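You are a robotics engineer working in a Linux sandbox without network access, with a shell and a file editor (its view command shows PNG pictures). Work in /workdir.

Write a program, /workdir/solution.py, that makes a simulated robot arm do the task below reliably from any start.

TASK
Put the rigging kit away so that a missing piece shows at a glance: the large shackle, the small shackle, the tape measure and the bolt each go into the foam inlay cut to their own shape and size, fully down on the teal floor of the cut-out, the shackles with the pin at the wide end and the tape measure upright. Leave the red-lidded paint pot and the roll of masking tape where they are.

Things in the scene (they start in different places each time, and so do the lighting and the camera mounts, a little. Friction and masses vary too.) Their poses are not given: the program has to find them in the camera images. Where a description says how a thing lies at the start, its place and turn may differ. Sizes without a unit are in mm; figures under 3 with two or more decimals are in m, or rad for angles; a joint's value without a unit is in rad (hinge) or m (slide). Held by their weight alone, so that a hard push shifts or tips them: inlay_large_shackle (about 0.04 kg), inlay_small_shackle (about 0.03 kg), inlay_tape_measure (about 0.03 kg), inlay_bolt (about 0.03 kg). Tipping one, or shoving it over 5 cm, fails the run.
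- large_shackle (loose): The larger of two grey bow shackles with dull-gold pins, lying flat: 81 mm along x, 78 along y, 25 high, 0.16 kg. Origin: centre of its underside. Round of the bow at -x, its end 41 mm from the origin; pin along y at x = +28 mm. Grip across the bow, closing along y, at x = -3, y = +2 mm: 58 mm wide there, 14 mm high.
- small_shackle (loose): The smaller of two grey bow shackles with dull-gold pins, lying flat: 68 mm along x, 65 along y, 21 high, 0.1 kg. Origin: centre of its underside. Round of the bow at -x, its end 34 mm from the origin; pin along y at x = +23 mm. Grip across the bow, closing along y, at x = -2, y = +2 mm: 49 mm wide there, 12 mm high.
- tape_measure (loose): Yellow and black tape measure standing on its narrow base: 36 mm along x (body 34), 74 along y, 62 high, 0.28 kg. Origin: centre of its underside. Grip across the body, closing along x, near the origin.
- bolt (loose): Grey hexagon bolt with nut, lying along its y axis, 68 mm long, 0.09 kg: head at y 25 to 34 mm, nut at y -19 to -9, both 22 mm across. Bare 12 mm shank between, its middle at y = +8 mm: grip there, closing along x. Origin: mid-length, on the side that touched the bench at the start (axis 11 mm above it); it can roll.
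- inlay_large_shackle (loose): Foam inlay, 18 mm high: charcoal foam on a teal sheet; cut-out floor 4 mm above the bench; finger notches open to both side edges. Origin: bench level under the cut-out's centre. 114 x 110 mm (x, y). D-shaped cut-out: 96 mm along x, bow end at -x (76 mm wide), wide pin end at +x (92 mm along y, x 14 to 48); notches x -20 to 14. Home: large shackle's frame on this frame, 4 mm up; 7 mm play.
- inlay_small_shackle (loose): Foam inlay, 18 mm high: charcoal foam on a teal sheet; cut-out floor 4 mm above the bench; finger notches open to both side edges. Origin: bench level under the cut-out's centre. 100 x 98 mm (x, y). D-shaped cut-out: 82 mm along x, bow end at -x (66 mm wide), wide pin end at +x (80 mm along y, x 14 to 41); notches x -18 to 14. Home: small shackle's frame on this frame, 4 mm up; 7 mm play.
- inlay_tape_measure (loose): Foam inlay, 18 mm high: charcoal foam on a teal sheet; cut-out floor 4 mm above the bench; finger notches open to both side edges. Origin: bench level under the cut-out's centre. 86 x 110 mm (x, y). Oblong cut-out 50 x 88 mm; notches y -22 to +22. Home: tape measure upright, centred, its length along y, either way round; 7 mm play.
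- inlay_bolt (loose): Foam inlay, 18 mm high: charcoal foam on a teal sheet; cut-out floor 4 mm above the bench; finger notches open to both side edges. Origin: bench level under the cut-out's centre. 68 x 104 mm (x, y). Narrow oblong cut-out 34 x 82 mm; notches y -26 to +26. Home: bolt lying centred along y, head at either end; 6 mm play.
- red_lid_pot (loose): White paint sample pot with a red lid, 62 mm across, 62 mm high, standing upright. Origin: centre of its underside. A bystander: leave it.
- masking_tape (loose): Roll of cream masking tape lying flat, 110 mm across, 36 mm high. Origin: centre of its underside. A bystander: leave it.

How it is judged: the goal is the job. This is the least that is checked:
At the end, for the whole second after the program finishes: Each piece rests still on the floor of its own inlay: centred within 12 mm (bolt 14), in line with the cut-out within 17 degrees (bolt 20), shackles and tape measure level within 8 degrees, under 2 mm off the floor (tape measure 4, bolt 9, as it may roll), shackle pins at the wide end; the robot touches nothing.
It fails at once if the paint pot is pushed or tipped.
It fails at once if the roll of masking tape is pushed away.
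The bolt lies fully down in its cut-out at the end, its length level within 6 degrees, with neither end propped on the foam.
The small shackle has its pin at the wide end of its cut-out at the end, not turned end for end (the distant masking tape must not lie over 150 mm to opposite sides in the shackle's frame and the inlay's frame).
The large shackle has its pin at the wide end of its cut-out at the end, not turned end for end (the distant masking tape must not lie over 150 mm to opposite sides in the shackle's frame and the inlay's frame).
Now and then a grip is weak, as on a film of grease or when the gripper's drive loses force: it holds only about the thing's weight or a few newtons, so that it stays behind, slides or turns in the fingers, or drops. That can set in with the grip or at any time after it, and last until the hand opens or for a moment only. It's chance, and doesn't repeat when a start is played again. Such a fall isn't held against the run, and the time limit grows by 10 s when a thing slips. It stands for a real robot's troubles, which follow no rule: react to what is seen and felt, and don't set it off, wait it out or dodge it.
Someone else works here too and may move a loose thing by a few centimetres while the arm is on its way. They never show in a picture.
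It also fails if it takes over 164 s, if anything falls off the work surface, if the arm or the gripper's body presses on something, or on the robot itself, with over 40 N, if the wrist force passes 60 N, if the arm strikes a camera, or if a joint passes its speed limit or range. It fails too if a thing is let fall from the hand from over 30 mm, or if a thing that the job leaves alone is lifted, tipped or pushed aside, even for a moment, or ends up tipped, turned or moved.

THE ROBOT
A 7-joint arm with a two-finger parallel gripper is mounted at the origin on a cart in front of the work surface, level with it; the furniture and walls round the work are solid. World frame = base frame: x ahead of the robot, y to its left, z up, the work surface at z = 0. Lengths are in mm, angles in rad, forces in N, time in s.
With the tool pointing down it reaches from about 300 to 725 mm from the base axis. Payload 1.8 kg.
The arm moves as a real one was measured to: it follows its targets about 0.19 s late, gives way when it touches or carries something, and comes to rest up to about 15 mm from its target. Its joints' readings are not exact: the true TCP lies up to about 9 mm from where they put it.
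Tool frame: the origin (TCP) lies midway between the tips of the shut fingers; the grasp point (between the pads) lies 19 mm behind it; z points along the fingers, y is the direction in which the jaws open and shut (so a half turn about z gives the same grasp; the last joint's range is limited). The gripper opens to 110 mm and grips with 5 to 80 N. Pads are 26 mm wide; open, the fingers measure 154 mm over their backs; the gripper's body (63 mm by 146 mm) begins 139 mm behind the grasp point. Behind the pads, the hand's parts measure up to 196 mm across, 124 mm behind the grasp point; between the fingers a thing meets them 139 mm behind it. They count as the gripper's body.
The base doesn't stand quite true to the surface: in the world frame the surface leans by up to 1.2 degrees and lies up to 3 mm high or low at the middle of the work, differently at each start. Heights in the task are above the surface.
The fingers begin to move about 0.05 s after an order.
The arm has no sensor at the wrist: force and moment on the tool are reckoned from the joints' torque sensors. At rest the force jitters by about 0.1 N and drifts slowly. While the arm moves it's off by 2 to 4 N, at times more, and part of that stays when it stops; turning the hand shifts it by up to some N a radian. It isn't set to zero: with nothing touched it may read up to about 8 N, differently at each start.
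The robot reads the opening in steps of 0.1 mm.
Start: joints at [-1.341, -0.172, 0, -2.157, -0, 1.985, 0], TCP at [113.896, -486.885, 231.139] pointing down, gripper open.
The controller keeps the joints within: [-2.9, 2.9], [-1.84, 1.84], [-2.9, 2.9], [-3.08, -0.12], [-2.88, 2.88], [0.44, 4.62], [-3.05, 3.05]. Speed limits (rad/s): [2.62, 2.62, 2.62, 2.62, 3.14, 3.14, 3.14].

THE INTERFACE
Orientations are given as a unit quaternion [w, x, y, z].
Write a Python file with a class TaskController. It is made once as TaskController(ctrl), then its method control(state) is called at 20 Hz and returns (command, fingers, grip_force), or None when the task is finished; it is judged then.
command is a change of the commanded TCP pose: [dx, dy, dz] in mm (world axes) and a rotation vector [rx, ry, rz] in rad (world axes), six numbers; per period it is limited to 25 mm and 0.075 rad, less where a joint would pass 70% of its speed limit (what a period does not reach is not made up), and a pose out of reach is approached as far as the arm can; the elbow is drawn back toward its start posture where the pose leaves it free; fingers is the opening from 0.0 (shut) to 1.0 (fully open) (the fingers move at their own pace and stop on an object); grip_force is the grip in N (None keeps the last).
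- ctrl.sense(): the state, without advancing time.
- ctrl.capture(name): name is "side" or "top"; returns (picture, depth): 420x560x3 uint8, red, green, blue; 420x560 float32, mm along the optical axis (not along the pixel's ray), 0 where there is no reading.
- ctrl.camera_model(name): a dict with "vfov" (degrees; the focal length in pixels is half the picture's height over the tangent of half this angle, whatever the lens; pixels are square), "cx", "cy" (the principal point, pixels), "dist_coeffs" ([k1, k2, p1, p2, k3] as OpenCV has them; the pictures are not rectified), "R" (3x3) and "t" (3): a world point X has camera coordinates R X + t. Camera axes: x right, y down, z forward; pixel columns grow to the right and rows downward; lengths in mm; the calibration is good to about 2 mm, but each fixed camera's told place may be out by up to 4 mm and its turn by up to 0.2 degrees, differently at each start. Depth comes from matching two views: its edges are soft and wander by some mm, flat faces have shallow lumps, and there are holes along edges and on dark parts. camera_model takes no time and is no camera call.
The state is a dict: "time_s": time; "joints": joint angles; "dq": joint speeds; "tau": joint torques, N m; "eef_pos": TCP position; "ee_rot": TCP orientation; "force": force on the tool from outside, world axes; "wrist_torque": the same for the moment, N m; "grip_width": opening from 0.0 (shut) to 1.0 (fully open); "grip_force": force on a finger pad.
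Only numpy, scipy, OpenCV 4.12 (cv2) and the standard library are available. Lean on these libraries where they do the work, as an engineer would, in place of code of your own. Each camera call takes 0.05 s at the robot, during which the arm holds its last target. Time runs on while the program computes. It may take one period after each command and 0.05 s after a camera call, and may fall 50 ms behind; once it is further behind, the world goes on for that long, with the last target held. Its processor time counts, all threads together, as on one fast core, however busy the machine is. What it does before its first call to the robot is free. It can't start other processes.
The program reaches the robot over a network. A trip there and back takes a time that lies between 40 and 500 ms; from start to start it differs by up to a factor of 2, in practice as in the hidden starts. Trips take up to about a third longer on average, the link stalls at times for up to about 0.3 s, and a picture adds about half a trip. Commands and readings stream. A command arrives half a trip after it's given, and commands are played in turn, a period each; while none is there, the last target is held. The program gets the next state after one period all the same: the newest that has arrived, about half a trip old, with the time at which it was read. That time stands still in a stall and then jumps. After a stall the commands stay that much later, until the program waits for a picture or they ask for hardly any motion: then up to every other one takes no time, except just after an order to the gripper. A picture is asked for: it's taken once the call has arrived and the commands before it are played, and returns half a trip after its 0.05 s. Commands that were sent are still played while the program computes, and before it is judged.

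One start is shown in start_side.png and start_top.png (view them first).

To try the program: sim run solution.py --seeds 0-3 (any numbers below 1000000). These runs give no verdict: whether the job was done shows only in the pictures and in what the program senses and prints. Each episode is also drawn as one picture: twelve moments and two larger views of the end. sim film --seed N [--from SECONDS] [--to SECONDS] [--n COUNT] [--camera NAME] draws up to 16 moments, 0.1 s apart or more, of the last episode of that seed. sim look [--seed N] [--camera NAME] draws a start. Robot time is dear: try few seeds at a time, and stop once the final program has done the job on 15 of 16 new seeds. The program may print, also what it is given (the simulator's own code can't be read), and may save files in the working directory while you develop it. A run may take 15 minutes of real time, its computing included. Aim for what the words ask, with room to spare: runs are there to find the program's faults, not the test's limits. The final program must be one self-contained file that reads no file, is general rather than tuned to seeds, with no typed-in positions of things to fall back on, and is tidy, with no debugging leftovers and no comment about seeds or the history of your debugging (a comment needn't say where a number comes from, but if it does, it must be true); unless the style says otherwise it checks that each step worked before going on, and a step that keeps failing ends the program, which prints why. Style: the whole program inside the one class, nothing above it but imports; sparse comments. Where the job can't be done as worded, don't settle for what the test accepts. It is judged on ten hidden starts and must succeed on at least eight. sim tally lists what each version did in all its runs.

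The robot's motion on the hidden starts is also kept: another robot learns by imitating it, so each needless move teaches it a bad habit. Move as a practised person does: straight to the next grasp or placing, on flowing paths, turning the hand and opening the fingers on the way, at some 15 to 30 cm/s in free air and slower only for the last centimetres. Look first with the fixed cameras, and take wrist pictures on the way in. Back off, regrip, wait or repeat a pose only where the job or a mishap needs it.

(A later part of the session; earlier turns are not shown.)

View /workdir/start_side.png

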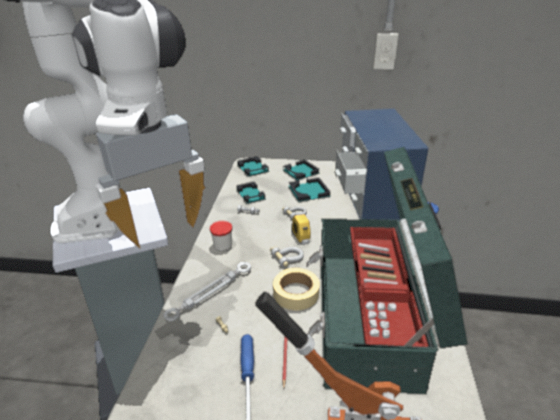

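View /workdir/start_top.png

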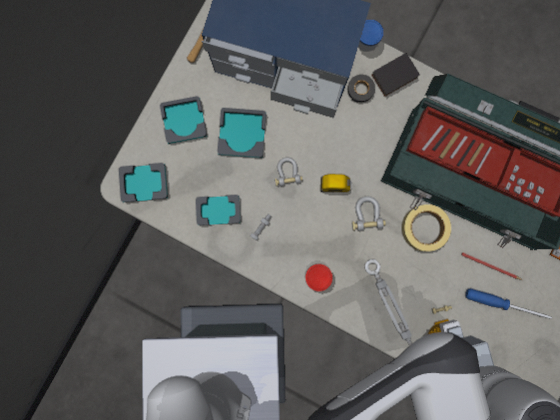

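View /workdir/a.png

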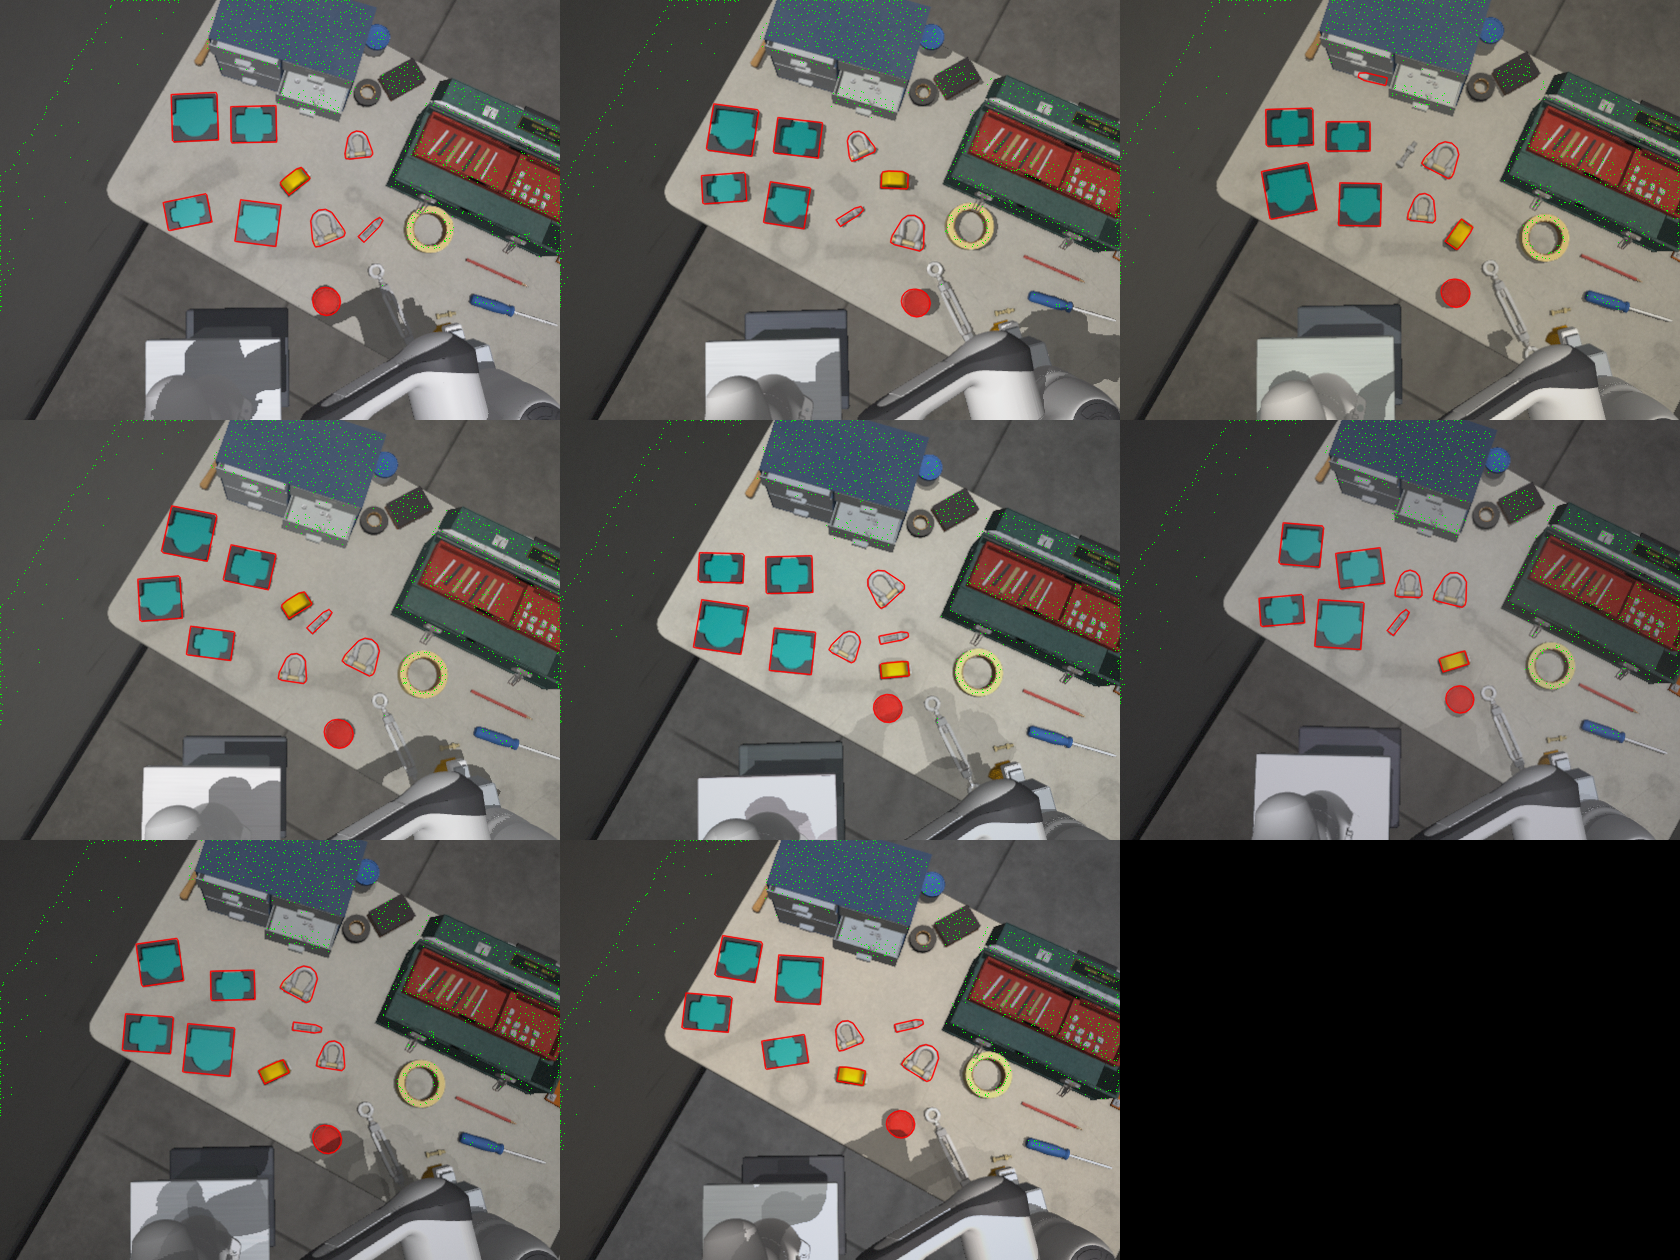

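```bash
cd /workdir; export OMP_NUM_THREADS=1; python3 -m cProfile -s tottime off1.py 2 | grep -v obs | head -50
```

```text
   tape measure inlay   top  [646.2  84.2   0. ] 0.01 sc 0.83 lo 0.00 vis 1.00  35 ms
   large shackle inlay  top  [493.3  85.6   0. ] 0.18 sc 0.89 lo 0.00 vis 1.00  51 ms
   small shackle inlay  top  [457.6 -81.7   0. ] -0.04 sc 0.94 lo 0.00 vis 1.00  38 ms
   bolt inlay           top  [621.5 -55.1   0. ] -0.01 sc 0.85 lo 0.00 vis 1.00  21 ms
   paint pot            top  [ 248.8 -297.4    0. ] -0.03 sc 0.89 lo 0.01 vis 1.00  49 ms
   tape measure         top  [ 383.  -312.8    0. ] 0.93 sc 0.79 lo 0.01 vis 1.00  45 ms
   large shackle        top  [ 566.1 -281.     0. ] 2.64 sc 1.06 lo 0.05 vis 1.00  33 ms
   small shackle        top  [ 447.8 -229.     0. ] 3.02 sc 1.01 lo 0.05 vis 1.00  37 ms
   bolt                 top  [ 761.7 -115.1    0. ] 2.89 sc 1.27 lo 0.47 vis 0.93  60 ms
   tape measure inlay   side [653.8  82.2  -2. ] 0.01 sc 0.84 lo 0.09 vis 0.97  25 ms
   large shackle inlay  side [493.9  85.4  -0.1] 0.18 sc 0.83 lo 0.02 vis 1.00  16 ms
   small shackle inlay  side [457.6 -81.7  -0.1] -0.04 sc 0.83 lo 0.02 vis 1.00  16 ms
   bolt inlay           side [621.7 -55.2  -0. ] -0.01 sc 0.79 lo 0.06 vis 1.00  11 ms
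   large shackle        side [ 566.3 -281.9   -1. ] 2.64 sc 0.93 lo 0.22 vis 0.78  18 ms
   small shackle        side [ 447.8 -229.4   -0.5] 3.02 sc 0.92 lo 0.09 vis 0.75  17 ms
   bolt                 side [ 761.7 -115.1    0. ] 2.89 sc 0.00 lo 0.00 vis 0.00  5 ms
2 3.7454965114593506 0.006777286529541016 small shackle -3.267454408086664 1016 [ 2.917 -4.288 -0.853  0.    -0.001 -0.002]
         735875 function calls (718343 primitive calls) in 4.675 seconds

   Ordered by: internal time

   ncalls  tottime  percall  cumtime  percall filename:lineno(function)
      146    2.627    0.018    2.627    0.018 {matchTemplate}
      959    0.194    0.000    0.194    0.000 {projectPoints}
      743    0.090    0.000    0.090    0.000 {resize}
      505    0.075    0.000    0.075    0.000 {built-in method marshal.loads}
    91/88    0.067    0.001    0.077    0.001 {built-in method _imp.create_dynamic}
      619    0.065    0.000    0.346    0.001 solution.py:841(paint)
      751    0.063    0.000    0.063    0.000 {split}
      585    0.060    0.000    0.120    0.000 solution.py:821(chroma)
     4491    0.045    0.000    0.045    0.000 {method 'reduce' of 'numpy.ufunc' objects}
        2    0.042    0.021    0.042    0.021 {undistortPoints}
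       10    0.040    0.004    3.158    0.316 solution.py:721(search)
      587    0.034    0.000    0.034    0.000 {GaussianBlur}
      160    0.031    0.000    0.034    0.000 _shape_base_impl.py:676(dstack)
     5439    0.028    0.000    0.028    0.000 {fillConvexPoly}
      382    0.028    0.000    0.030    0.000 numeric.py:324(full)
       41    0.028    0.001    0.028    0.001 {built-in method builtins.compile}
        1    0.027    0.027    0.027    0.027 {imwrite}
     1647    0.027    0.000    0.027    0.000 solution.py:953(apply)
      607    0.024    0.000    0.024    0.000 {Rodrigues}
    91/51    0.024    0.000    0.390    0.008 {built-in method _imp.exec_dynamic}
      403    0.022    0.000    0.328    0.001 solution.py:780(misfit)
      241    0.020    0.000    0.020    0.000 {built-in method builtins.eval}
      166    0.020    0.000    0.030    0.000 _function_base_impl.py:804(select)
      587    0.020    0.000    0.469    0.001 solution.py:858(render)
     1002    0.015    0.000    0.015    0.000 {method 'read' of '_io.BufferedReader' objects}
     2564    0.015    0.000    0.015    0.000 {built-in method posix.stat}
      146    0.015    0.000    0.027    0.000 _arraysetops_impl.py:908(_in1d)
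      627    0.015    0.000    0.022    0.000 _index_tricks_impl.py:344(__getitem__)
```

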